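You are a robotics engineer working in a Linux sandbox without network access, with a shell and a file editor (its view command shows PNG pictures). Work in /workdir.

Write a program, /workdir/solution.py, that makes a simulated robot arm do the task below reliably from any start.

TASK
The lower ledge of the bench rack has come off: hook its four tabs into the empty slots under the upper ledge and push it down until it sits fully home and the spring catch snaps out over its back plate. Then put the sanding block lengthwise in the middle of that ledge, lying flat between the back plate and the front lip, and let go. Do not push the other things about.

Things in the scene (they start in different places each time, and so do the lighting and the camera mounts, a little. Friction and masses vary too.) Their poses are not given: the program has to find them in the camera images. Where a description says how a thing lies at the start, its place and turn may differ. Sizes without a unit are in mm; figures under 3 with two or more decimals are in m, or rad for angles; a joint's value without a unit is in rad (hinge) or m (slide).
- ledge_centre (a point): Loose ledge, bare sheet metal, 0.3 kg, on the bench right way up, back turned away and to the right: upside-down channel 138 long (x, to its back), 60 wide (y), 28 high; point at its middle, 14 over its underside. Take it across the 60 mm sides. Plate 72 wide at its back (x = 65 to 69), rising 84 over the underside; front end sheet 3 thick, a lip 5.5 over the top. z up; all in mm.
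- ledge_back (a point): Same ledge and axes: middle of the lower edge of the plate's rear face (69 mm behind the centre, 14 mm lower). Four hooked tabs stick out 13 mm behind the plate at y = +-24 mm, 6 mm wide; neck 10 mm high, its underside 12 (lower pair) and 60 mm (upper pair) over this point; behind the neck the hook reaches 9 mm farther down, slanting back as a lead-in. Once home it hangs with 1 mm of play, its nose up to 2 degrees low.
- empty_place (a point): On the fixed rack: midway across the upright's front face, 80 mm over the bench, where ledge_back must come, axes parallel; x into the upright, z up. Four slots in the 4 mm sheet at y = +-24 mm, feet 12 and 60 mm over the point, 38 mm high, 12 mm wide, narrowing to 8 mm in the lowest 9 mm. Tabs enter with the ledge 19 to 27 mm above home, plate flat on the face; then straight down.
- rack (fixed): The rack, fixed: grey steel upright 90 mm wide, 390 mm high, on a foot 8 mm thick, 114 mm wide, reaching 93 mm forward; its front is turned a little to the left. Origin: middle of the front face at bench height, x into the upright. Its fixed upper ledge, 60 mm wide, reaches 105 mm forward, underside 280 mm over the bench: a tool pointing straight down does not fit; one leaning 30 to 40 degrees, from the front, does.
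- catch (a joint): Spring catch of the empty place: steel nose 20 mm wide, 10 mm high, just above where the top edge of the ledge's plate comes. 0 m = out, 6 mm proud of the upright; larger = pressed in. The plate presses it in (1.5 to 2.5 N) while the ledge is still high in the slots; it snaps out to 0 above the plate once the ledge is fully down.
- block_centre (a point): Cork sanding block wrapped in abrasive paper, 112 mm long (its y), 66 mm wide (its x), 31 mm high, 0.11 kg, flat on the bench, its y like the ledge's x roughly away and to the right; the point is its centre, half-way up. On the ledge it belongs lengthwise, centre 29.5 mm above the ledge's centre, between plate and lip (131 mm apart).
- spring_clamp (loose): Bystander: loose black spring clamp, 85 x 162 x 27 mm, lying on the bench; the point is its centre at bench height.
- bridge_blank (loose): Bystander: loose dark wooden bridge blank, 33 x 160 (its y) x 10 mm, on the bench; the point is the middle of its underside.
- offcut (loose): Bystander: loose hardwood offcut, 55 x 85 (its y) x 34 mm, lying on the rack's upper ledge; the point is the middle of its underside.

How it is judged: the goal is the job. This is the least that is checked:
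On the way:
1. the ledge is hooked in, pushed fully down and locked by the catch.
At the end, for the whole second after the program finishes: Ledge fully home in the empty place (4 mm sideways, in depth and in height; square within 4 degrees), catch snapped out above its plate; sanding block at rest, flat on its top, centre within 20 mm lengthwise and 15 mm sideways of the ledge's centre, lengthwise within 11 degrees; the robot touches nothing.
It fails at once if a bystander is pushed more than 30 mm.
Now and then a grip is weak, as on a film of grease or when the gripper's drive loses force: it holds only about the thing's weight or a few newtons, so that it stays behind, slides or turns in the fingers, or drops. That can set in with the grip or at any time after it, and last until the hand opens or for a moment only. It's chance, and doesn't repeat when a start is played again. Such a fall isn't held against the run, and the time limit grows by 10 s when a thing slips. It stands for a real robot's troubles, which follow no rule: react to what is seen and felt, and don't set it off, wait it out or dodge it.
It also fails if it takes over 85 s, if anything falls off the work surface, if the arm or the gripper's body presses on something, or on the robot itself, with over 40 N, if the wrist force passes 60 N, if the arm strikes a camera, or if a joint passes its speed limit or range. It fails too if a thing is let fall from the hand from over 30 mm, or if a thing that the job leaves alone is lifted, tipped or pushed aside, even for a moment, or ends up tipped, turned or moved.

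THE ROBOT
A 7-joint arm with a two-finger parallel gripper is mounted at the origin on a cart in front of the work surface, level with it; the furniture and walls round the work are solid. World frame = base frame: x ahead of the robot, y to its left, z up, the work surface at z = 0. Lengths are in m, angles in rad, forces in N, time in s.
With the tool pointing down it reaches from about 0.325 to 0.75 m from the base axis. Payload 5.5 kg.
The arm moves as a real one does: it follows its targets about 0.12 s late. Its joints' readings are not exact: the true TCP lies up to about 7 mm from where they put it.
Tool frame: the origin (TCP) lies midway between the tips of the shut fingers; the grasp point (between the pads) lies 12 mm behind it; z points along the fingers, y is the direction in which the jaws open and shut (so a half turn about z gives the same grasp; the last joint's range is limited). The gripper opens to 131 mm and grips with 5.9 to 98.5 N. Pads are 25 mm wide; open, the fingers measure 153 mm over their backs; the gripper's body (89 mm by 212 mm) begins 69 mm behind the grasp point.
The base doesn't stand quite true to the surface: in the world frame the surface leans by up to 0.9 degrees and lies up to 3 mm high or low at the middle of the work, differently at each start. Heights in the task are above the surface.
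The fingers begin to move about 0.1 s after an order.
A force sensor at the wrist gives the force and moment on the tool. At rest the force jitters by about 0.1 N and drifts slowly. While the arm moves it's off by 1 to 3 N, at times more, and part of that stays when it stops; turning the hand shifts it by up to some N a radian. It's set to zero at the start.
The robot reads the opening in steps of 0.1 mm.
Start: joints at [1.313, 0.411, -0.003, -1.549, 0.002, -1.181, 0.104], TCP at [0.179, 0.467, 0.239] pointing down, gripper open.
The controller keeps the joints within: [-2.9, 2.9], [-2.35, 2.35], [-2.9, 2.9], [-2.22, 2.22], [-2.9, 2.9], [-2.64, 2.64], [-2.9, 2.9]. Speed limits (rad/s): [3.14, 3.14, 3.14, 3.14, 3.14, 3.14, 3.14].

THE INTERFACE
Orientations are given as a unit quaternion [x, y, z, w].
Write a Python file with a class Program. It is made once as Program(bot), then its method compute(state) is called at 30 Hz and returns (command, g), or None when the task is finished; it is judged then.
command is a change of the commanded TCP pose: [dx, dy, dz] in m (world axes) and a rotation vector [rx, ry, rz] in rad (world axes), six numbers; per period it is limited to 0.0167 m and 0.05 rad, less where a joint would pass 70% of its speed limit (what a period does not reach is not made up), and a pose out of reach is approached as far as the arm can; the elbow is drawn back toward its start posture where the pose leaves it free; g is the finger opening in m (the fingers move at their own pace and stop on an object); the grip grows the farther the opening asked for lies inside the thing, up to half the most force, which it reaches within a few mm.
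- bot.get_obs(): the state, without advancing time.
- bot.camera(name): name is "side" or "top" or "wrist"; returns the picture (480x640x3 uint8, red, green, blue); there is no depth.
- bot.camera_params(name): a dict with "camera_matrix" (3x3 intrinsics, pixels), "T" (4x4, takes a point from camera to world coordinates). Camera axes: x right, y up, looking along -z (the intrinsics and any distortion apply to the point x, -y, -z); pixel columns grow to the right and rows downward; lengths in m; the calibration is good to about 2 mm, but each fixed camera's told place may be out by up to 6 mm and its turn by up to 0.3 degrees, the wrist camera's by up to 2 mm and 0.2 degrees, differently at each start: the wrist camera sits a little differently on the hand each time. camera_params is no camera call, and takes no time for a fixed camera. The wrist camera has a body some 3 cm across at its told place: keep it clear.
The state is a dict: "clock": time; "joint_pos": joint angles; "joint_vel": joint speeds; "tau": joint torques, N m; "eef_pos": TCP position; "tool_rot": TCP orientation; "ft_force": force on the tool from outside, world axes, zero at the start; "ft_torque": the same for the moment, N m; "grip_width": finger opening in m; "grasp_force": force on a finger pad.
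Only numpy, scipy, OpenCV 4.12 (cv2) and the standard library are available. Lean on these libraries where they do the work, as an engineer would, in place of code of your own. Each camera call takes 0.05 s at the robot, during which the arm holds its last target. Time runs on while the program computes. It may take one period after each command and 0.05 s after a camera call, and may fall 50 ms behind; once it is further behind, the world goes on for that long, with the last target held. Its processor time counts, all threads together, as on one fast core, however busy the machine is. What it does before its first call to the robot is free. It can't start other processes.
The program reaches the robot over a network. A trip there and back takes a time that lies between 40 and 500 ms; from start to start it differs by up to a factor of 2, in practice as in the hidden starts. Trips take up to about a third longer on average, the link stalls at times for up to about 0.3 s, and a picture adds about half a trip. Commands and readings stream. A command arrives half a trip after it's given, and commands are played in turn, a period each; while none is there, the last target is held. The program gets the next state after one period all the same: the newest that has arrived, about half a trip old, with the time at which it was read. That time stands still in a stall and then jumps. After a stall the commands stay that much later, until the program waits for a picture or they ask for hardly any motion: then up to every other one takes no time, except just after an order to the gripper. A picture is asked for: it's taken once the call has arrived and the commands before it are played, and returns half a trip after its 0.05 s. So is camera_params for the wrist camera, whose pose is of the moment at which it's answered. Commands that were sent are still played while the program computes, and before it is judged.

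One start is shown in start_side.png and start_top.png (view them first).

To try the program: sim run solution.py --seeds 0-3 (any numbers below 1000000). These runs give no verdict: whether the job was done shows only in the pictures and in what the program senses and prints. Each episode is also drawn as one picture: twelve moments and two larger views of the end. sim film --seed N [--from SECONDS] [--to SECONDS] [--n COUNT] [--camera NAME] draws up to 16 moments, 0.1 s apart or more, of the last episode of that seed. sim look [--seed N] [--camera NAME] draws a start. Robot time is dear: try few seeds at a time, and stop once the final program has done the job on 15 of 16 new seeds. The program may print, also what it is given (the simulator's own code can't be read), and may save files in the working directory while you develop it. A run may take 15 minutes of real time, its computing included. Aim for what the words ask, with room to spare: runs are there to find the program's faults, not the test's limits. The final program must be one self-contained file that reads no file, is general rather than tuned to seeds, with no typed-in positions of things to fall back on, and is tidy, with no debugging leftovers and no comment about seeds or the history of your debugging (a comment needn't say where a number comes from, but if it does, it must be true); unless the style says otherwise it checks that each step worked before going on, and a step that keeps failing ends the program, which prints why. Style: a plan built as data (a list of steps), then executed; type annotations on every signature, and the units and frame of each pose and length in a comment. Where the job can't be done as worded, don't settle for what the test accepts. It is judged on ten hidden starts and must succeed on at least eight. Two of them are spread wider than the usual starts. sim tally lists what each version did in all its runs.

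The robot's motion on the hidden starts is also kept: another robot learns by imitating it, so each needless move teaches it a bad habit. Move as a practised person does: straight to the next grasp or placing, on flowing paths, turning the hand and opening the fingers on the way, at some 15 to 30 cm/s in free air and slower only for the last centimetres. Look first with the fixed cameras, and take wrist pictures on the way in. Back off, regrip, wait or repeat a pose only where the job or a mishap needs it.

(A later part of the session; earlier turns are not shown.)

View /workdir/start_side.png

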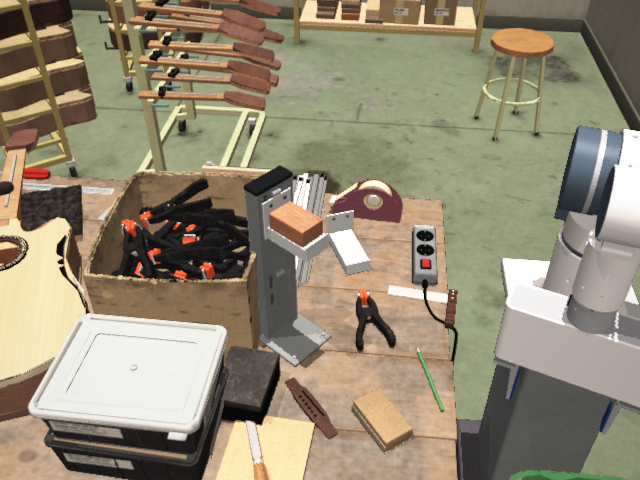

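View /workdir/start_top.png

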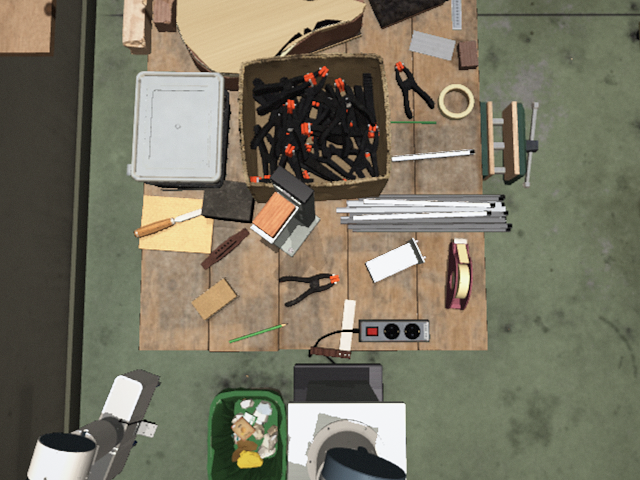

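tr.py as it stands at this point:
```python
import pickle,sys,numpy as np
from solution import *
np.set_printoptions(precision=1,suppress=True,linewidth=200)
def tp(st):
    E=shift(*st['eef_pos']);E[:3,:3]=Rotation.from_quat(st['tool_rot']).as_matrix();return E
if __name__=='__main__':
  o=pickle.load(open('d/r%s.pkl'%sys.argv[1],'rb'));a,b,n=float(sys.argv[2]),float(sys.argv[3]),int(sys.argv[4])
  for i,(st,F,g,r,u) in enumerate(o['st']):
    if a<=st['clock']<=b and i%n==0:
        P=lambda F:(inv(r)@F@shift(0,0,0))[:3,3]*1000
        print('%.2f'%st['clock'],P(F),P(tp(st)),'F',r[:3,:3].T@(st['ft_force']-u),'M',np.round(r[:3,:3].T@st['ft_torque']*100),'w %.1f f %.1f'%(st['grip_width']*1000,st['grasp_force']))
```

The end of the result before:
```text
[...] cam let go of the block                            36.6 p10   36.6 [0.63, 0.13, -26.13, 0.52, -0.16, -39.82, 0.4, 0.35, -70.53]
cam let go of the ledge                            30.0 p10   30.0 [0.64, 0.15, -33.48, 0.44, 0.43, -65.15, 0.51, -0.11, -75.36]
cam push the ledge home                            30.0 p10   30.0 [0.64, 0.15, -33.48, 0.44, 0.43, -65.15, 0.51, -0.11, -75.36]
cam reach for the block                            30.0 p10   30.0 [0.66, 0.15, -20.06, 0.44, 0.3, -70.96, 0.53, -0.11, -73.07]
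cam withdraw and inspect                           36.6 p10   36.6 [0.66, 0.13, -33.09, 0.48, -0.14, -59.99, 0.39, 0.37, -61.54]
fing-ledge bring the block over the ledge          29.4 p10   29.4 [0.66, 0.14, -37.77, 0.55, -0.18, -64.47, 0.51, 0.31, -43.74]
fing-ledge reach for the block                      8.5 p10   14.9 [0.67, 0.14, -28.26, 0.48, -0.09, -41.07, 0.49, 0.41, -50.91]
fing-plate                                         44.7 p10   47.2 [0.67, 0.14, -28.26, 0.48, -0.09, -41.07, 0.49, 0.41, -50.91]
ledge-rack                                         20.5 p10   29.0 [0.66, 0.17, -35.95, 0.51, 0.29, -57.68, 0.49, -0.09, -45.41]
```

```bash
cd /workdir && sim run dev.py --seeds 100-103 2>&1 | tail -150
```

```text
    0.1 survey the bench
       rack 0.61
       ledge 0.73 [444.8 311.3  14. ] -54.0
       block 0.67 [ 539.9 -141.6   15.4] -57.0
    1.0 reach for the ledge
       see the ledge 0.79 [ 5.5 -6.6 -6.2 -0.1 -0.5  0.2]
    3.8 grasp the ledge
       grasp 0.06006 48.82769330362294
    5.5 bring the ledge before the slots
       load [70.7 71.2 72.1 71.5 71.7]
       see the ledge where it was gripped 0.83 [-0.9 -0.1 -0.2  0.2 -0.6  1.7]
       see the slots 0.64 [ 1.9 -4.1 -6.2 -0.6 -0.   0. ]
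    7.8 hook the tabs in
       hook [-3.7 -0.8 23.1]
    10.2 push the ledge home
       see the ledge where it was gripped 0.83 [ 0.4 -0.3  0.6 -0.1 -1.5 -0.1]
       see the slots 0.50 [ 2.5  0.8 -2.   0.2  0.2 -0.1]
       home [-6.2  0.6  6.6] [ 0.4 -1.7 -0.5]
    Could not push the ledge home: the ledge is not fully down.
    12.5 sort out the mishap
       in hand [77.9 77.6 72.9 64.9 62.1 58.2] [-19.7   0.9  -2.7] -3.0
    13.3 bring the ledge before the slots
       see the ledge where it was gripped 0.84 [ 0.  -0.3 -0.   0.   0.2  0.1]
       see the slots 0.59 [ 1.3  2.3 -2.2  0.2 -0.   0.5]
    14.9 hook the tabs in
       hook [-9.4  0.3 22.3]
    Could not hook the tabs in: the tabs missed the slots.
    17.0 sort out the mishap
       in hand [76.9 76.8 76.8 64.2 62.4 60.8] [-19.7   1.   -2.8] -2.0
       again [72.7 73.4 76.9 30.7 30.1 27.7 33.  25.8 45.3 24.7 32.9 22.6 26.5 24.4 25.1 19.7 72.6 23.9 36.  23.5 72.6 17.  11.3 64.4 20.7 14.1]
          0.77 0.75 [441.5 300.3   5.9] -52.0 -2.0
    23.5 reach for the ledge
       see the ledge 0.88 [ 0.4  0.4  0.2 -0.   0.3  0.1]
    25.1 grasp the ledge
       grasp 0.05985 49.16668474674225
    26.6 bring the ledge before the slots
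       load [70.7 68.5 67.5 65.8 68.4]
       see the ledge where it was gripped 0.85 [-0.5 -0.9  1.  -0.  -0.   0.6]
       see the slots 0.48 [-6.  -0.7  0.5 -0.5 -0.1 -0.3]
    28.9 hook the tabs in
       hook [-3.2 -0.7 22.2]
    31.2 push the ledge home
       see the ledge where it was gripped 0.82 [ 0.5 -0.2  1.7 -0.1 -2.6 -0.4]
       see the slots 0.56 [ 0.1 -0.7  5.3  0.   0.1 -0.1]
       home [-0.5  0.   2.1] [-0.1 -2.9 -0.4]
    33.4 let go of the ledge
    33.8 reach for the block
       see the block 0.63 [-6.3 -3.  -4.6 -0.  -0.5  0.4]
    36.4 grasp the block
       grasp 0.06384000000000001 49.06240403652191
    38.0 bring the block over the ledge
    Could not bring the block over the ledge: the grip on the block has gone weak.
    38.5 sort out the mishap
       in hand [79.8 79.7 79.7 79.5 78.3 72. ] [-24.6   1.3   0.6] 3.0
       again [73.9 73.9 74.  60.7 36.3 24.9 30.3 47.8 35.4 43.8 46.3 44.5 26.  28.7 54.6 51.6 15.9 28.1 70.5 13.4  8.5]
          0.74 0.65 [ 532.4 -146.4    8.9] -56.0 2.0
    43.0 reach for the block
       see the block 0.69 [-1.4 -0.4  0.   0.3 -3.8 -0.2]
    44.5 grasp the block
       grasp 0.06384000000000001 49.081435203552246
    46.0 bring the block over the ledge
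    Could not bring the block over the ledge: the grip on the block has gone weak.
    47.3 sort out the mishap
       in hand [73.8 71.  69.4 66.  65.4 65.2] [-24.1   1.3   2.8] 12.0
    48.1 bring the block over the ledge
       see the block where it was gripped 0.66 [-0.2 -0.1  0.1 -0.  -0.  -0.1]
       see the ledge 0.85 [-0.1 -0.1  1.3 -0.  -0.1  0.1]
    51.0 lay the block down
       lay 0.09706378893023959
    52.3 let go of the block
    52.6 withdraw and inspect
       see the block on the ledge 0.66 [-0.6  1.5  1.4 -0.2 -0.9  0.1]
    Done: the ledge is home and the block lies on it.
seed 102: ran (24.67 s, 0.68 s of it while the program computed)
  peaks (forces smoothed over 0.04 s; joint_speed as a share of its limit): {'wrist_N': 16.2, 'joint_speed': 0.4}
  printed:
    d/r72005.pkl
    0.1 survey the bench
       rack 0.57
       ledge 0.76 [445.5 316.4  16.1] -64.0
       block 0.69 [ 510.3 -171.2   16.6] -62.0
    0.9 reach for the ledge
       see the ledge 0.84 [ 5.3 -4.7 -2.6 -0.  -0.4 -0.2]
    3.9 grasp the ledge
       grasp 0.059955 48.8990258728797
    5.6 bring the ledge before the slots
       load [55.7 55.3 55.2 54.8 55.7]
       see the ledge where it was gripped 0.72 [-0.6 -0.1 -1.9 -0.   0.7  1.3]
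       see the slots 0.67 [-0.7 -2.  -7.6 -0.8 -0.1  0.2]
    7.8 hook the tabs in
       hook [-0.4  0.4 22.8]
    10.5 push the ledge home
       see the ledge where it was gripped 0.75 [ 0.  -0.4  0.5  0.  -1.3 -0.4]
       see the slots 0.70 [-0.4  1.   2.7  0.  -0.1 -0.1]
       home [ 0.1 -0.8  2. ] [-0.2 -1.3  0.1]
    12.3 let go of the ledge
    12.6 reach for the block
       see the block 0.71 [ -1.8  -6.7 -10.1   0.   -0.2  -0.6]
    15.4 grasp the block
       grasp 0.06384000000000001 49.14799690246582
    17.0 bring the block over the ledge
       see the block where it was gripped 0.76 [-0.6 -0.6  2.9 -0.   0.1  0.3]
       see the ledge 0.77 [-0.4 -0.3  0.4  0.1 -0.1 -0.1]
    19.9 lay the block down
       lay -0.4848562037331388
    21.6 let go of the block
    21.9 withdraw and inspect
       see the block on the ledge 0.75 [ 1.3 -1.7  0.4  0.3 -0.  -0.2]
    Done: the ledge is home and the block lies on it.
seed 103: ran (25.44 s, 0.69 s of it while the program computed)
  peaks (forces smoothed over 0.04 s; joint_speed as a share of its limit): {'wrist_N': 13.1, 'joint_speed': 0.42}
  printed:
    d/r74181.pkl
    0.1 survey the bench
       rack 0.65
       ledge 0.69 [419.3 377.4  14.7] -48.0
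       block 0.72 [469.8 -81.8  15.8] -63.0
    0.9 reach for the ledge
       see the ledge 0.84 [ 15.5 -10.   -4.7  -0.   -0.4  -0.4]
    3.7 grasp the ledge
       grasp 0.06006 48.71992157942486
    5.3 bring the ledge before the slots
       load [61.6 61.4 61.8 61.6 62.2]
       see the ledge where it was gripped 0.82 [-0.9 -1.1 -1.   0.2 -0.4  1.6]
       see the slots 0.65 [-3.9 -2.4 -2.7 -0.4  0.  -0.1]
    7.8 hook the tabs in
       hook [-1.1  0.  22.9]
    10.3 push the ledge home
       see the ledge where it was gripped 0.89 [ 1.   0.1  0.3 -0.2 -1.4  0.3]
       see the slots 0.68 [-0.1 -0.1 -1.3 -0.3 -0.1  0.1]
       home [ 0.7 -1.1 -1. ] [ 0.2 -1.3 -0. ]
    13.0 let go of the ledge
    13.4 reach for the block
       see the block 0.58 [-1.8 -9.3 -6.8 -0.  -0.2 -0.4]
    15.9 grasp the block
       grasp 0.063945 48.89525875893014
    17.5 bring the block over the ledge
       see the block where it was gripped 0.44 [ 1.9 -1.  -1.7 -0.  -0.1  0.4]
       see the ledge 0.89 [ 0.6 -0.7 -1.1  0.   0.1 -0.1]
    20.4 lay the block down
       lay -4.2645820688557485
    22.4 let go of the block
    22.7 withdraw and inspect
       see the block on the ledge 0.79 [-1.3  1.   0.3  0.1  0.6  1.1]
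    Done: the ledge is home and the block lies on it.
seed 100 drawn, picture: /workdir/pics/film_35_100.png
seed 101 drawn, picture: /workdir/pics/film_35_101.png
seed 102 drawn, picture: /workdir/pics/film_35_102.png
seed 103 drawn, picture: /workdir/pics/film_35_103.png
4 run
```

```bash
cd /workdir && ls -lat d | head -6; sim tally | tail -2; ls /tmp/bash_jobs.*/ | tail -3
```

View /workdir/pics/film_35_101.png

View /workdir/pics/film_35_100.png

```text
total 217272
-rw-r--r-- 1 agent agent 29470255 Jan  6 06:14 r2043.pkl
drwxr-xr-x 2 agent agent     4096 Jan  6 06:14 .
-rw-r--r-- 1 agent agent  7822091 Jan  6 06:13 r28937.pkl
-rw-r--r-- 1 agent agent  7819216 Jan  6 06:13 r74181.pkl
-rw-r--r-- 1 agent agent  7810365 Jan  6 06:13 r72005.pkl
version 8, dev.py: 4 runs, on seeds 100-103; peak wrist force 24 N, highest fall 0 mm, largest shift of a thing to be left alone 0 mm
The program as it stands hasn't run.
e4a06db8494c
```

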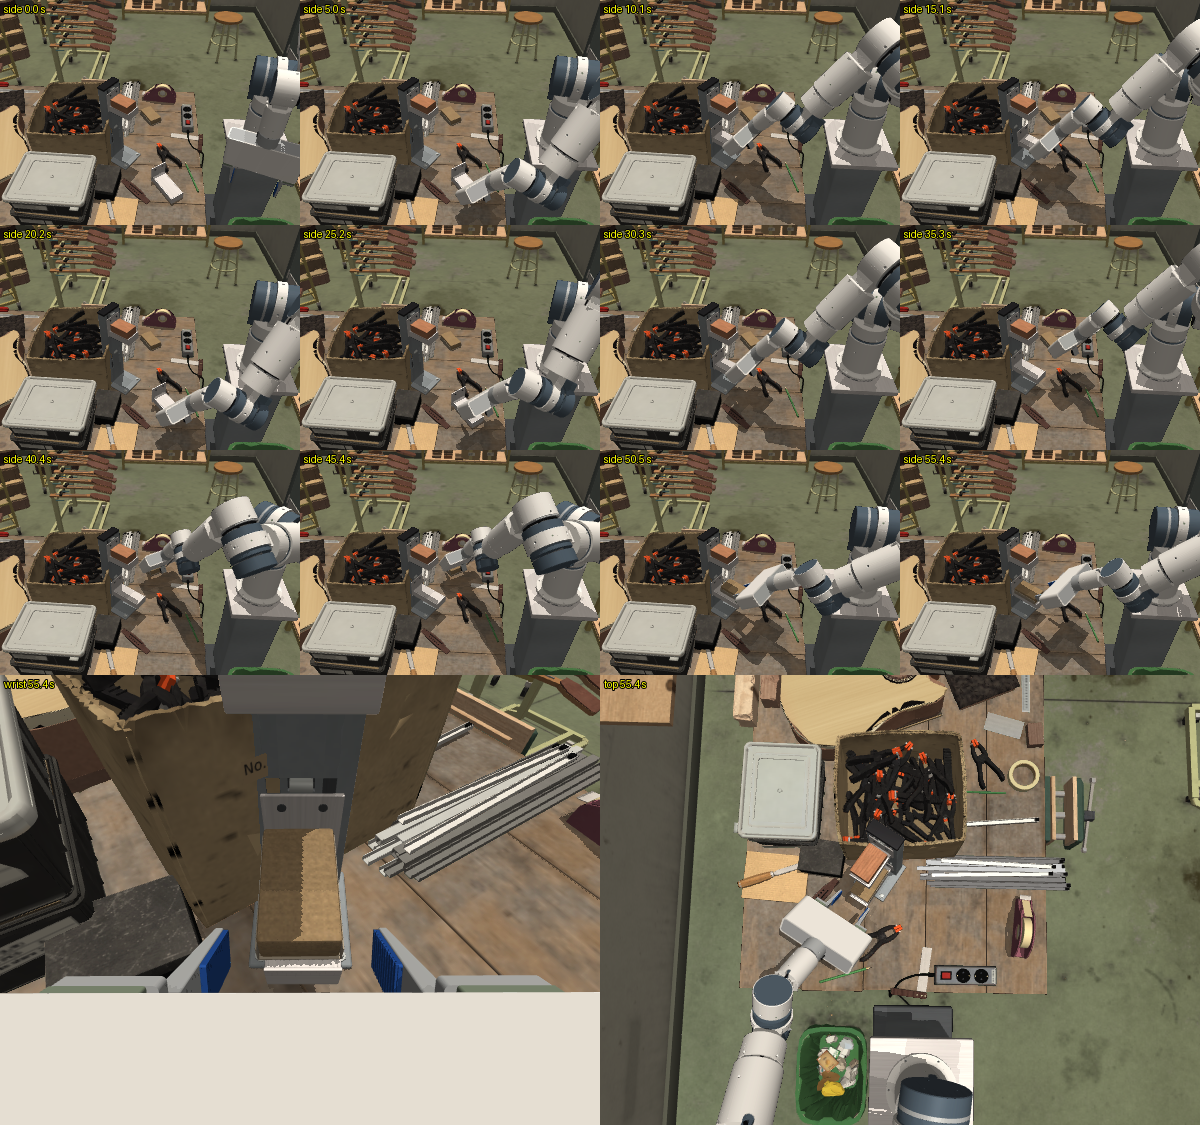

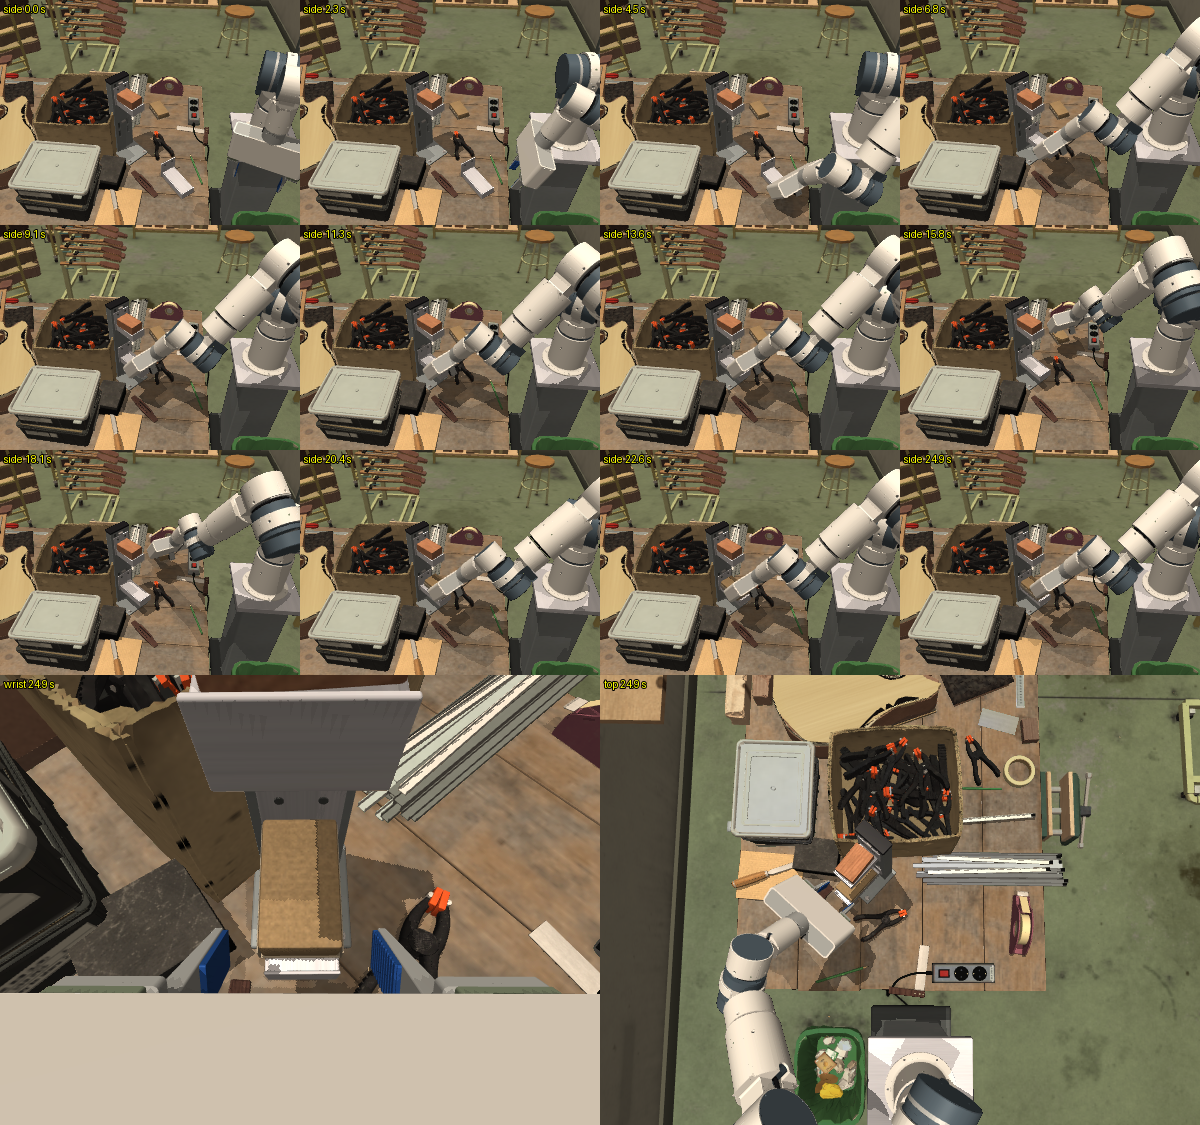

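```bash
cd /workdir && python tr.py 2043 7.6 12.6 2; echo; python tr.py 2043 14.6 17.2 2; echo; python tr.py 2043 28.7 33.4 3
```

```text
7.97 [-131.1   -0.5  120.8] [-131.4    0.4  120.3] F [-0.3  0.3 -0. ] M [ -7. 137.   4.] w 60.1 f 48.8
8.03 [-130.    -0.4  120.6] [-131.6    0.7  120.2] F [-0.2  0.3  0.1] M [ -4. 140.   5.] w 60.1 f 48.8
8.10 [-128.1   -0.3  120.1] [-131.7    0.9  120.2] F [-0.3  0.1  0.1] M [ -4. 139.   3.] w 60.1 f 48.8
8.16 [-125.8   -0.2  119.6] [-131.8    1.   120.2] F [-0.   0.1  0.3] M [ -6. 138.   2.] w 60.1 f 48.8
8.23 [-123.5   -0.2  119.1] [-131.7    1.2  120.2] F [-0.4  0.1  0.2] M [ -5. 141.   4.] w 60.1 f 48.8
8.30 [-121.3   -0.1  118.5] [-131.3    1.5  120.3] F [ 0.4 -0.5  0.1] M [-11. 134.  -3.] w 60.1 f 48.8
8.37 [-119.    0.  118.] [-131.1    3.1  120.1] F [-0.6  1.  -0.7] M [  2. 154.  10.] w 60.1 f 48.8
8.43 [-116.7    0.1  117.4] [-128.6    3.4  120.4] F [-0.1  1.  -0.1] M [ -1. 143.   7.] w 60.1 f 48.8
8.50 [-114.5    0.2  116.9] [-124.9    2.   120.6] F [-0.1  0.5  0.1] M [ -3. 138.   6.] w 60.1 f 48.8
8.57 [-112.2    0.3  116.4] [-121.2    0.2  120.7] F [-0.3  0.2  0.2] M [ -7. 137.   3.] w 60.1 f 48.8
8.62 [-109.9    0.4  115.8] [-118.5   -0.8  120.4] F [-0.   0.1  0.6] M [ -4. 128.   1.] w 60.1 f 48.8
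8.70 [-107.7    0.5  115.3] [-116.6   -1.2  118.9] F [-0.2  0.  -0.2] M [ -2. 141.   3.] w 60.1 f 48.8
8.76 [-105.5    0.6  114.8] [-115.2   -1.3  117.7] F [-0.2 -0.  -0.2] M [ -2. 142.   2.] w 60.1 f 48.8
8.83 [-103.7    0.6  114.4] [-112.9   -1.1  116.3] F [-0.4 -0.  -0.1] M [ -4. 137.   2.] w 60.1 f 48.8
8.90 [-102.5    0.7  114.3] [-110.8   -0.3  115.2] F [-0.5  0.1 -0.5] M [ -1. 138.   3.] w 60.1 f 48.8
8.96 [-101.6    0.7  114.3] [-109.     0.3  114.3] F [-0.2  0.4 -0.2] M [ -1. 138.   6.] w 60.1 f 48.8
9.03 [-100.8    0.7  114.3] [-106.6    0.8  113.6] F [-0.2  0.4  0.2] M [  1. 138.   5.] w 60.1 f 48.8
9.09 [-100.     0.7  114.3] [-104.8    0.7  113.5] F [ 0.   0.3 -0.2] M [  2. 136.   4.] w 60.1 f 48.8
9.16 [-99.2   0.7 114.3] [-103.2    0.6  113.6] F [ 0.   0.3 -0.2] M [  0. 135.   3.] w 60.1 f 48.8
9.23 [-98.4   0.7 114.3] [-102.1    0.5  113.7] F [-0.1  0.2 -0.3] M [ -1. 133.   3.] w 60.1 f 48.8
9.30 [-97.6   0.7 114.3] [-101.7    0.8  113.7] F [-0.4  0.1 -0.5] M [  1. 138.   3.] w 60.1 f 48.8
9.37 [-96.8   0.7 114.3] [-101.3    1.1  113.6] F [-0.6  0.3 -0.6] M [  1. 137.   3.] w 60.1 f 48.8
9.43 [-96.    0.7 114.3] [-100.8    1.3  113.5] F [-0.5  0.3 -0.3] M [  1. 136.   4.] w 60.1 f 48.8
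9.49 [-95.2   0.7 114.3] [-100.2    1.5  113.4] F [-0.3  0.2 -0.3] M [  1. 137.   4.] w 60.1 f 48.8
9.56 [-94.4   0.7 114.3] [-99.6   1.5 113.2] F [-0.4  0.2 -0.2] M [  1. 137.   4.] w 60.1 f 48.8
9.62 [-93.6   0.7 114.3] [-99.    1.3 113. ] F [-0.3 -0.1 -0.1] M [  1. 137.   3.] w 60.1 f 48.8
9.70 [-92.8   0.7 114.3] [-98.4   1.1 112.9] F [-0.   0.4 -0. ] M [  1. 137.   4.] w 60.1 f 48.8
9.77 [-92.    0.7 114.3] [-97.9   1.  112.8] F [-0.2  0.   0. ] M [  0. 137.   3.] w 60.1 f 48.8
9.82 [-91.3   0.7 114.3] [-97.2   0.9 112.9] F [-0.7  0.   0.1] M [  4. 141.   4.] w 60.1 f 48.8
9.89 [-90.6   0.7 114.3] [-96.    0.5 113.5] F [-2.   0.2  0. ] M [  4. 163.   6.] w 60.1 f 48.8
9.97 [-90.1   0.7 114.3] [-94.7   0.2 114.1] F [-1.8 -0.  -0. ] M [ -0. 168.   3.] w 60.1 f 48.7
10.03 [-89.6   0.7 114.3] [-93.6   0.3 114.6] F [-2.1  0.1 -0.5] M [  0. 174.   2.] w 60.1 f 48.7
10.10 [-89.1   0.7 114.3] [-92.8   0.1 114.8] F [-3.7 -0.7 -0.4] M [ -9. 207.  -7.] w 60.1 f 48.7
10.16 [-88.6   0.7 114.3] [-92.4  -0.  114.7] F [-5.8 -1.3 -0.6] M [-20. 237. -19.] w 60.1 f 48.7
10.23 [-92.1   0.7 114.2] [-91.9  -0.2 114.4] F [-7.7 -1.8 -0.6] M [-32. 268. -32.] w 60.1 f 48.7
10.29 [-92.1   0.7 113.9] [-91.7  -0.2 114.2] F [-9.2 -2.1 -0.1] M [-41. 279. -40.] w 60.1 f 48.7
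10.37 [-92.1   0.7 112.9] [-91.4  -0.3 113.8] F [-10.7  -2.7   0.3] M [-51. 304. -48.] w 60.1 f 48.7
10.43 [-92.1   0.7 111.2] [-91.3  -0.3 113.5] F [-11.4  -2.4   0.5] M [-44. 309. -40.] w 60.1 f 48.7
10.50 [-92.1   0.7 109.3] [-91.4  -0.2 113.9] F [-8.6 -1.1 -0. ] M [-26. 272. -11.] w 60.1 f 48.7
10.56 [-92.1   0.7 107.3] [-91.6  -0.1 114.2] F [-7.7 -0.8 -0.2] M [-23. 262. -11.] w 60.1 f 48.7
10.62 [-92.1   0.7 105.3] [-91.6  -0.1 113.8] F [-7.6 -0.8  0.3] M [-20. 241.  -7.] w 60.1 f 48.7
10.69 [-92.1   0.7 103.7] [-91.4  -0.1 112.9] F [-7.7 -1.1  1.7] M [-24. 213. -15.] w 60.1 f 48.7
10.76 [-92.1   0.7 102.5] [-91.3  -0.1 111.2] F [-7.2 -1.2  1.8] M [-24. 212. -18.] w 60.1 f 48.7
10.82 [-92.1   0.7 101.6] [-91.3  -0.2 109.2] F [-6.8 -1.3  1.2] M [-25. 208. -23.] w 60.1 f 48.7
10.89 [-92.1   0.7 100.8] [-91.3  -0.2 107.2] F [-6.7 -1.4  1.1] M [-26. 203. -25.] w 60.1 f 48.7
10.96 [-92.1   0.7 100. ] [-91.3  -0.2 105.3] F [-6.3 -1.1  1.3] M [-22. 200. -21.] w 60.1 f 48.7
11.03 [-92.1   0.7  99.2] [-91.3  -0.2 103.8] F [-5.6 -0.9  0.7] M [-17. 193. -16.] w 60.1 f 48.7
11.10 [-92.1   0.7  98.4] [-91.3  -0.2 102.6] F [-5.  -0.8  1.1] M [-12. 187.  -8.] w 60.1 f 48.7
11.17 [-92.1   0.7  97.6] [-91.4  -0.2 101.7] F [-4.9 -0.3  1.3] M [ -5. 180.  -0.] w 60.1 f 48.7
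11.22 [-92.1   0.7  96.8] [-91.3  -0.2 101.1] F [-4.6 -0.1  1.2] M [ -1. 166.   6.] w 60.1 f 48.7
11.29 [-92.1   0.7  96. ] [-91.4  -0.1 100.5] F [-3.3 -0.2  1.3] M [  2. 139.  10.] w 60.1 f 48.8
11.36 [-92.1   0.7  95.2] [-91.5  -0.1  99.9] F [-1.3  0.2  1.8] M [  4. 101.  12.] w 60.1 f 48.8
11.43 [-92.1   0.7  94.4] [-91.5  -0.1  99.4] F [1.1 0.6 3.2] M [ 6. 41. 17.] w 60.1 f 48.8
11.50 [-92.1   0.7  93.6] [-91.4   0.   98.9] F [2.2 0.1 4.4] M [-2. -5.  5.] w 60.1 f 48.7
11.57 [-92.1   0.7  92.8] [-91.3   0.1  98.4] F [ 3.7 -0.5  5.8] M [ -4. -57.  -2.] w 60.1 f 48.7
11.62 [-92.1   0.7  92. ] [-91.3   0.2  97.8] F [ 4.6 -1.   6.9] M [  -5. -101.   -4.] w 60.1 f 48.7
11.69 [-92.1   0.7  91.2] [-91.5   0.7  96.8] F [ 6.6 -0.2  5.8] M [   2. -102.    7.] w 60.1 f 48.8
11.77 [-92.1   0.7  95.9] [-91.5   0.8  95.9] F [ 5.7 -0.3  7.2] M [  -3. -115.   10.] w 60.1 f 48.8
11.83 [-92.1   0.7  95.9] [-91.3   0.9  95.3] F [ 4.4 -0.5  9.1] M [  -8. -128.    3.] w 60.1 f 48.7
12.27 [-95.3   1.1  95.1] [-95.7   1.2  96.1] F [ 1.2  3.7 -2.8] M [ 56. 171.  85.] w 60.0 f 49.0
12.34 [-95.3   1.1  95.1] [-95.8   1.3  96.7] F [ 0.7  4.1 -3.1] M [ 56. 195.  87.] w 60.0 f 49.0
12.40 [-95.3   1.1  95.1] [-95.8   1.3  97.1] F [-1.   3.7 -2.1] M [ 50. 195.  79.] w 60.0 f 49.0
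12.47 [-95.3   1.1  95.1] [-95.9   1.3  97.5] F [-1.9  3.5 -1.9] M [ 48. 204.  77.] w 60.0 f 49.0
12.53 [-95.7   1.3  98.7] [-95.9   1.3  97.6] F [-1.5  3.9 -1.7] M [ 54. 187.  88.] w 60.0 f 49.0

14.60 [-130.9   -0.9  116.4] [-130.1   -0.2  117.3] F [-0.5  0.4 -0. ] M [  1. 139.   4.] w 60.0 f 48.8
15.05 [-130.5   -0.9  116.3] [-131.1   -0.8  116.2] F [0.1 0.  0. ] M [  2. 134.   1.] w 60.0 f 48.8
15.12 [-129.4   -0.8  116.2] [-131.2   -0.8  116.2] F [0.1 0.  0.2] M [  1. 132.   3.] w 60.0 f 48.8
15.18 [-127.4   -0.7  116.1] [-131.2   -0.9  116.1] F [0.1 0.2 0.1] M [  5. 133.   3.] w 60.0 f 48.8
15.24 [-125.1   -0.5  115.9] [-131.3   -1.2  116. ] F [ 0.  -0.2 -0.3] M [  0. 133.   1.] w 60.0 f 48.8
15.32 [-122.8   -0.3  115.7] [-131.2   -1.1  116. ] F [-0.   0.1  0.1] M [  3. 131.   3.] w 60.0 f 48.8
15.38 [-120.5   -0.1  115.6] [-131.3   -1.1  116. ] F [-0.1 -0.   0. ] M [  4. 133.   2.] w 60.0 f 48.8
15.44 [-118.2    0.1  115.4] [-131.1   -1.2  115.8] F [-0.6  0.2  0. ] M [  3. 139.   3.] w 60.0 f 48.8
15.52 [-115.8    0.3  115.2] [-129.2   -1.9  115.1] F [-0.   0.4 -0.6] M [  3. 140.   4.] w 60.0 f 48.8
15.58 [-113.5    0.5  115. ] [-126.3   -2.3  115.2] F [ 0.1 -0.3 -0.5] M [ -4. 134.  -3.] w 60.0 f 48.8
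15.65 [-111.2    0.6  114.9] [-123.3   -1.1  115.9] F [-0.   0.1 -0.5] M [  3. 132.   2.] w 60.0 f 48.8
15.71 [-108.9    0.8  114.7] [-120.8   -0.1  116.4] F [ 0.3  0.3 -0.4] M [  4. 132.   4.] w 60.0 f 48.8
15.78 [-106.6    1.   114.5] [-117.7    0.9  117. ] F [-0.2 -0.2 -0.4] M [  0. 131.   2.] w 60.0 f 48.8
15.85 [-104.7    1.2  114.4] [-115.2    1.9  117.4] F [-0.2 -0.   0.3] M [ -0. 131.   2.] w 60.0 f 48.8
15.91 [-103.2    1.2  114.3] [-113.     2.7  117.3] F [-0.1  0.   0.2] M [  6. 128.   5.] w 60.0 f 48.8
15.98 [-102.3    1.3  114.3] [-110.4    2.6  116.1] F [ 0.  -0.2 -0.2] M [  2. 135.   4.] w 60.0 f 48.8
16.05 [-101.5    1.3  114.3] [-108.1    2.   115. ] F [ 0.   0.1 -0.5] M [  0. 135.   3.] w 60.0 f 48.8
16.12 [-100.7    1.3  114.3] [-105.9    1.5  114. ] F [ 0.6  0.1 -0.1] M [ -2. 132.   3.] w 60.0 f 48.8
16.18 [-99.9   1.3 114.3] [-104.4    1.   113.2] F [ 0.3  0.3 -0.2] M [ -1. 132.   2.] w 60.0 f 48.8
16.25 [-99.1   1.3 114.3] [-103.4    0.8  112.9] F [ 0.3 -0.2 -0.4] M [ -1. 135.   1.] w 60.0 f 48.8
16.31 [-98.3   1.3 114.3] [-102.7    1.   113.1] F [ 0.1  0.3 -0.1] M [ -2. 135.   1.] w 60.0 f 48.8
16.38 [-97.5   1.3 114.3] [-101.7    1.5  113.6] F [-0.   0.4 -0.2] M [  2. 134.   3.] w 60.0 f 48.8
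16.44 [-96.7   1.3 114.3] [-100.8    1.8  113.9] F [-1.1 -0.1 -0.5] M [  1. 158.   0.] w 60.0 f 48.8
16.52 [-95.9   1.3 114.3] [-100.1    2.2  113.9] F [-1.6 -0.1 -0.1] M [ -3. 158.  -5.] w 60.0 f 48.8
16.58 [-95.1   1.3 114.3] [-99.6   2.3 113.8] F [-2.9 -0.3 -0.5] M [ -9. 180. -10.] w 60.0 f 48.8
16.64 [-94.3   1.3 114.3] [-99.1   2.2 113.8] F [-4.5 -0.6 -0.8] M [-14. 214. -13.] w 60.0 f 48.8
16.71 [-98.5   1.3 114.3] [-98.5   1.7 113.7] F [-6.2 -1.2 -0.9] M [-27. 247. -26.] w 60.0 f 48.8
16.78 [-98.5   1.3 114.3] [-97.7   1.  113.7] F [-8.4 -2.2 -0.5] M [-43. 282. -39.] w 60.0 f 48.8
16.84 [-98.5   1.3 114.3] [-97.2   0.5 113.6] F [-10.3  -2.9  -0.8] M [-55. 317. -52.] w 60.0 f 48.8
16.92 [-98.5   1.3 114.3] [-96.6  -0.1 113.5] F [-13.1  -4.1  -1.1] M [-75. 363. -73.] w 60.0 f 48.8
16.98 [-98.5   1.3 114.3] [-96.5  -0.3 113.6] F [-9.1 -4.  -0.3] M [-67. 280. -76.] w 60.0 f 48.7
17.04 [-98.7   1.9 113.5] [-97.4   0.5 113.8] F [-5.8 -4.  -0.1] M [-65. 219. -84.] w 60.0 f 48.7

28.90 [-127.8   -2.   114.1] [-128.1   -1.7  113.8] F [0.3 0.2 0.2] M [ -1. 137.   4.] w 59.9 f 49.2
28.90 [-127.6   -1.9  114.1] [-128.1   -1.7  113.8] F [0.3 0.2 0.2] M [ -1. 137.   4.] w 59.9 f 49.2
29.18 [-125.5   -1.6  114. ] [-128.3   -1.2  113.6] F [ 0.2 -0.2  0.4] M [ -3. 135.   2.] w 59.9 f 49.2
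29.28 [-122.2   -1.1  114. ] [-128.3   -1.1  113.6] F [ 0.1 -0.4  0.3] M [ -3. 136.   4.] w 59.9 f 49.2
29.38 [-118.7   -0.6  114. ] [-128.1   -1.1  113.7] F [ 0.1 -0.1  0.3] M [ -2. 135.   2.] w 59.9 f 49.2
29.48 [-115.2   -0.1  114. ] [-127.5   -0.9  113.7] F [ 0.  -0.8 -0.1] M [ -4. 139.   0.] w 59.9 f 49.2
29.58 [-111.8    0.4  113.9] [-126.6    1.2  113.7] F [-0.5 -0.3 -0.1] M [ -6. 140.   3.] w 59.9 f 49.2
29.68 [-108.5    0.8  113.9] [-123.9    2.8  113.8] F [-0.3  1.2  0.4] M [  3. 139.  10.] w 59.9 f 49.2
29.78 [-106.1    1.1  113.9] [-118.6    0.9  114. ] F [ 0.4 -0.  -0. ] M [ -6. 137.   1.] w 59.9 f 49.2
29.88 [-104.8    1.1  113.9] [-114.7    0.6  114.1] F [0.6 0.4 0.2] M [ -1. 135.   4.] w 59.9 f 49.2
29.98 [-103.6    1.1  113.9] [-111.    -0.   113.9] F [ 0.1  0.  -0.1] M [ -2. 137.   4.] w 59.9 f 49.2
30.08 [-102.4    1.1  113.9] [-108.3   -0.5  113.5] F [0.7 0.  0.4] M [ -3. 135.   2.] w 59.9 f 49.2
30.18 [-101.2    1.1  113.9] [-106.5    0.   113.4] F [0.4 0.4 0.4] M [  0. 137.   5.] w 59.9 f 49.2
30.27 [-100.     1.1  113.9] [-105.     0.3  113.6] F [ 0.2 -0.1  0.2] M [ -1. 136.   4.] w 59.9 f 49.2
30.38 [-98.8   1.1 113.9] [-103.8    0.6  113.7] F [-0.2  0.2  0.2] M [ -1. 136.   4.] w 59.9 f 49.2
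30.48 [-97.6   1.1 113.9] [-102.5    0.8  114. ] F [-0.1  0.   0.2] M [ -1. 136.   3.] w 59.9 f 49.2
30.57 [-96.4   1.1 113.9] [-101.3    1.   114.1] F [0.1 0.3 0.1] M [ -0. 136.   4.] w 59.9 f 49.2
30.68 [-95.2   1.1 113.9] [-99.9   0.7 114.1] F [0.1 0.2 0.4] M [ -1. 137.   4.] w 59.9 f 49.2
30.78 [-94.1   1.1 113.9] [-98.7   0.4 114.1] F [ 0.2 -0.   0.3] M [ -1. 137.   3.] w 59.9 f 49.2
30.88 [-93.3   1.1 113.9] [-97.5   0.1 114. ] F [-1.2  0.2  0.3] M [  1. 154.   5.] w 59.9 f 49.2
30.98 [-92.6   1.1 113.9] [-96.5   0.2 113.9] F [-1.5 -0.2  0.4] M [ -5. 156.  -4.] w 59.9 f 49.2
31.07 [-91.9   1.1 113.9] [-95.5   0.4 113.7] F [-3.4 -0.8  0.3] M [-16. 186. -16.] w 59.9 f 49.2
31.18 [-94.9   1.1 113.9] [-94.9   0.5 113.3] F [-7.1 -2.3  0.8] M [-38. 235. -41.] w 59.9 f 49.2
31.28 [-94.9   1.1 113.5] [-94.6   0.4 112.9] F [-9.8 -3.4  1.2] M [-55. 264. -62.] w 59.9 f 49.1
31.38 [-94.9   1.1 111.8] [-94.3   0.3 112.6] F [-12.1  -4.2   1.3] M [-71. 300. -77.] w 59.9 f 49.1
31.48 [-94.9   1.1 108.9] [-94.    0.2 112.3] F [-13.4  -4.1   1.2] M [-71. 321. -77.] w 59.9 f 49.1
31.58 [-94.9   1.1 105.9] [-94.   -0.5 112.9] F [-6.2 -2.8 -1. ] M [-50. 273. -55.] w 59.9 f 49.1
31.68 [-94.9   1.1 103.6] [-94.   -0.7 112.6] F [-6.1 -2.   1.1] M [-34. 224. -35.] w 59.9 f 49.2
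31.78 [-94.9   1.1 102.1] [-93.7  -1.  110.7] F [-5.1 -2.2  1.7] M [-31. 191. -36.] w 59.9 f 49.2
31.88 [-94.9   1.1 100.9] [-93.7  -1.1 107.8] F [-4.3 -1.9  1.2] M [-24. 181. -30.] w 59.9 f 49.2
31.98 [-94.9   1.1  99.7] [-93.9  -0.8 105.1] F [-3.6 -1.9  0.6] M [-28. 178. -32.] w 59.9 f 49.2
32.08 [-94.9   1.1  98.5] [-94.5   0.1 103.1] F [-3.7 -1.8  1. ] M [-28. 177. -32.] w 59.9 f 49.2
32.18 [-94.9   1.1  97.3] [-95.2   1.1 101.7] F [-3.6 -1.5  0.6] M [-27. 178. -34.] w 59.9 f 49.2
32.28 [-94.9   1.1  96.1] [-95.2   1.5 100.9] F [-2.7 -2.   2.2] M [-32. 136. -43.] w 59.9 f 49.1
32.38 [-94.9   1.1  94.9] [-95.    1.6 100.1] F [-1.8 -2.7  3.6] M [-36.  87. -51.] w 59.9 f 49.1
32.48 [-94.9   1.1  93.7] [-94.7   1.6  99.1] F [-0.4 -2.8  5.4] M [-42.  29. -57.] w 59.9 f 49.1
32.58 [-94.9   1.1  92.5] [-94.5   1.5  98.2] F [ 1.1 -3.3  6.7] M [-46. -26. -64.] w 59.9 f 49.1
32.67 [-94.9   1.1  91.3] [-94.2   1.3  97.2] F [ 2.8 -3.6  8.1] M [-52. -92. -70.] w 59.9 f 49.1
32.78 [-94.9   1.1  90.1] [-93.8   1.1  96.1] F [ 3.9 -3.9 10.9] M [ -64. -165.  -76.] w 59.9 f 49.1
32.88 [-94.9   1.1  88.9] [-93.6   1.2  95.3] F [ 4.1 -3.5 12.5] M [ -73. -192.  -65.] w 59.7 f 49.2
32.98 [-94.9   1.1  94.9] [-93.3   1.2  94.3] F [ 3.2 -3.7 14.3] M [ -84. -201.  -59.] w 59.7 f 49.2
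```

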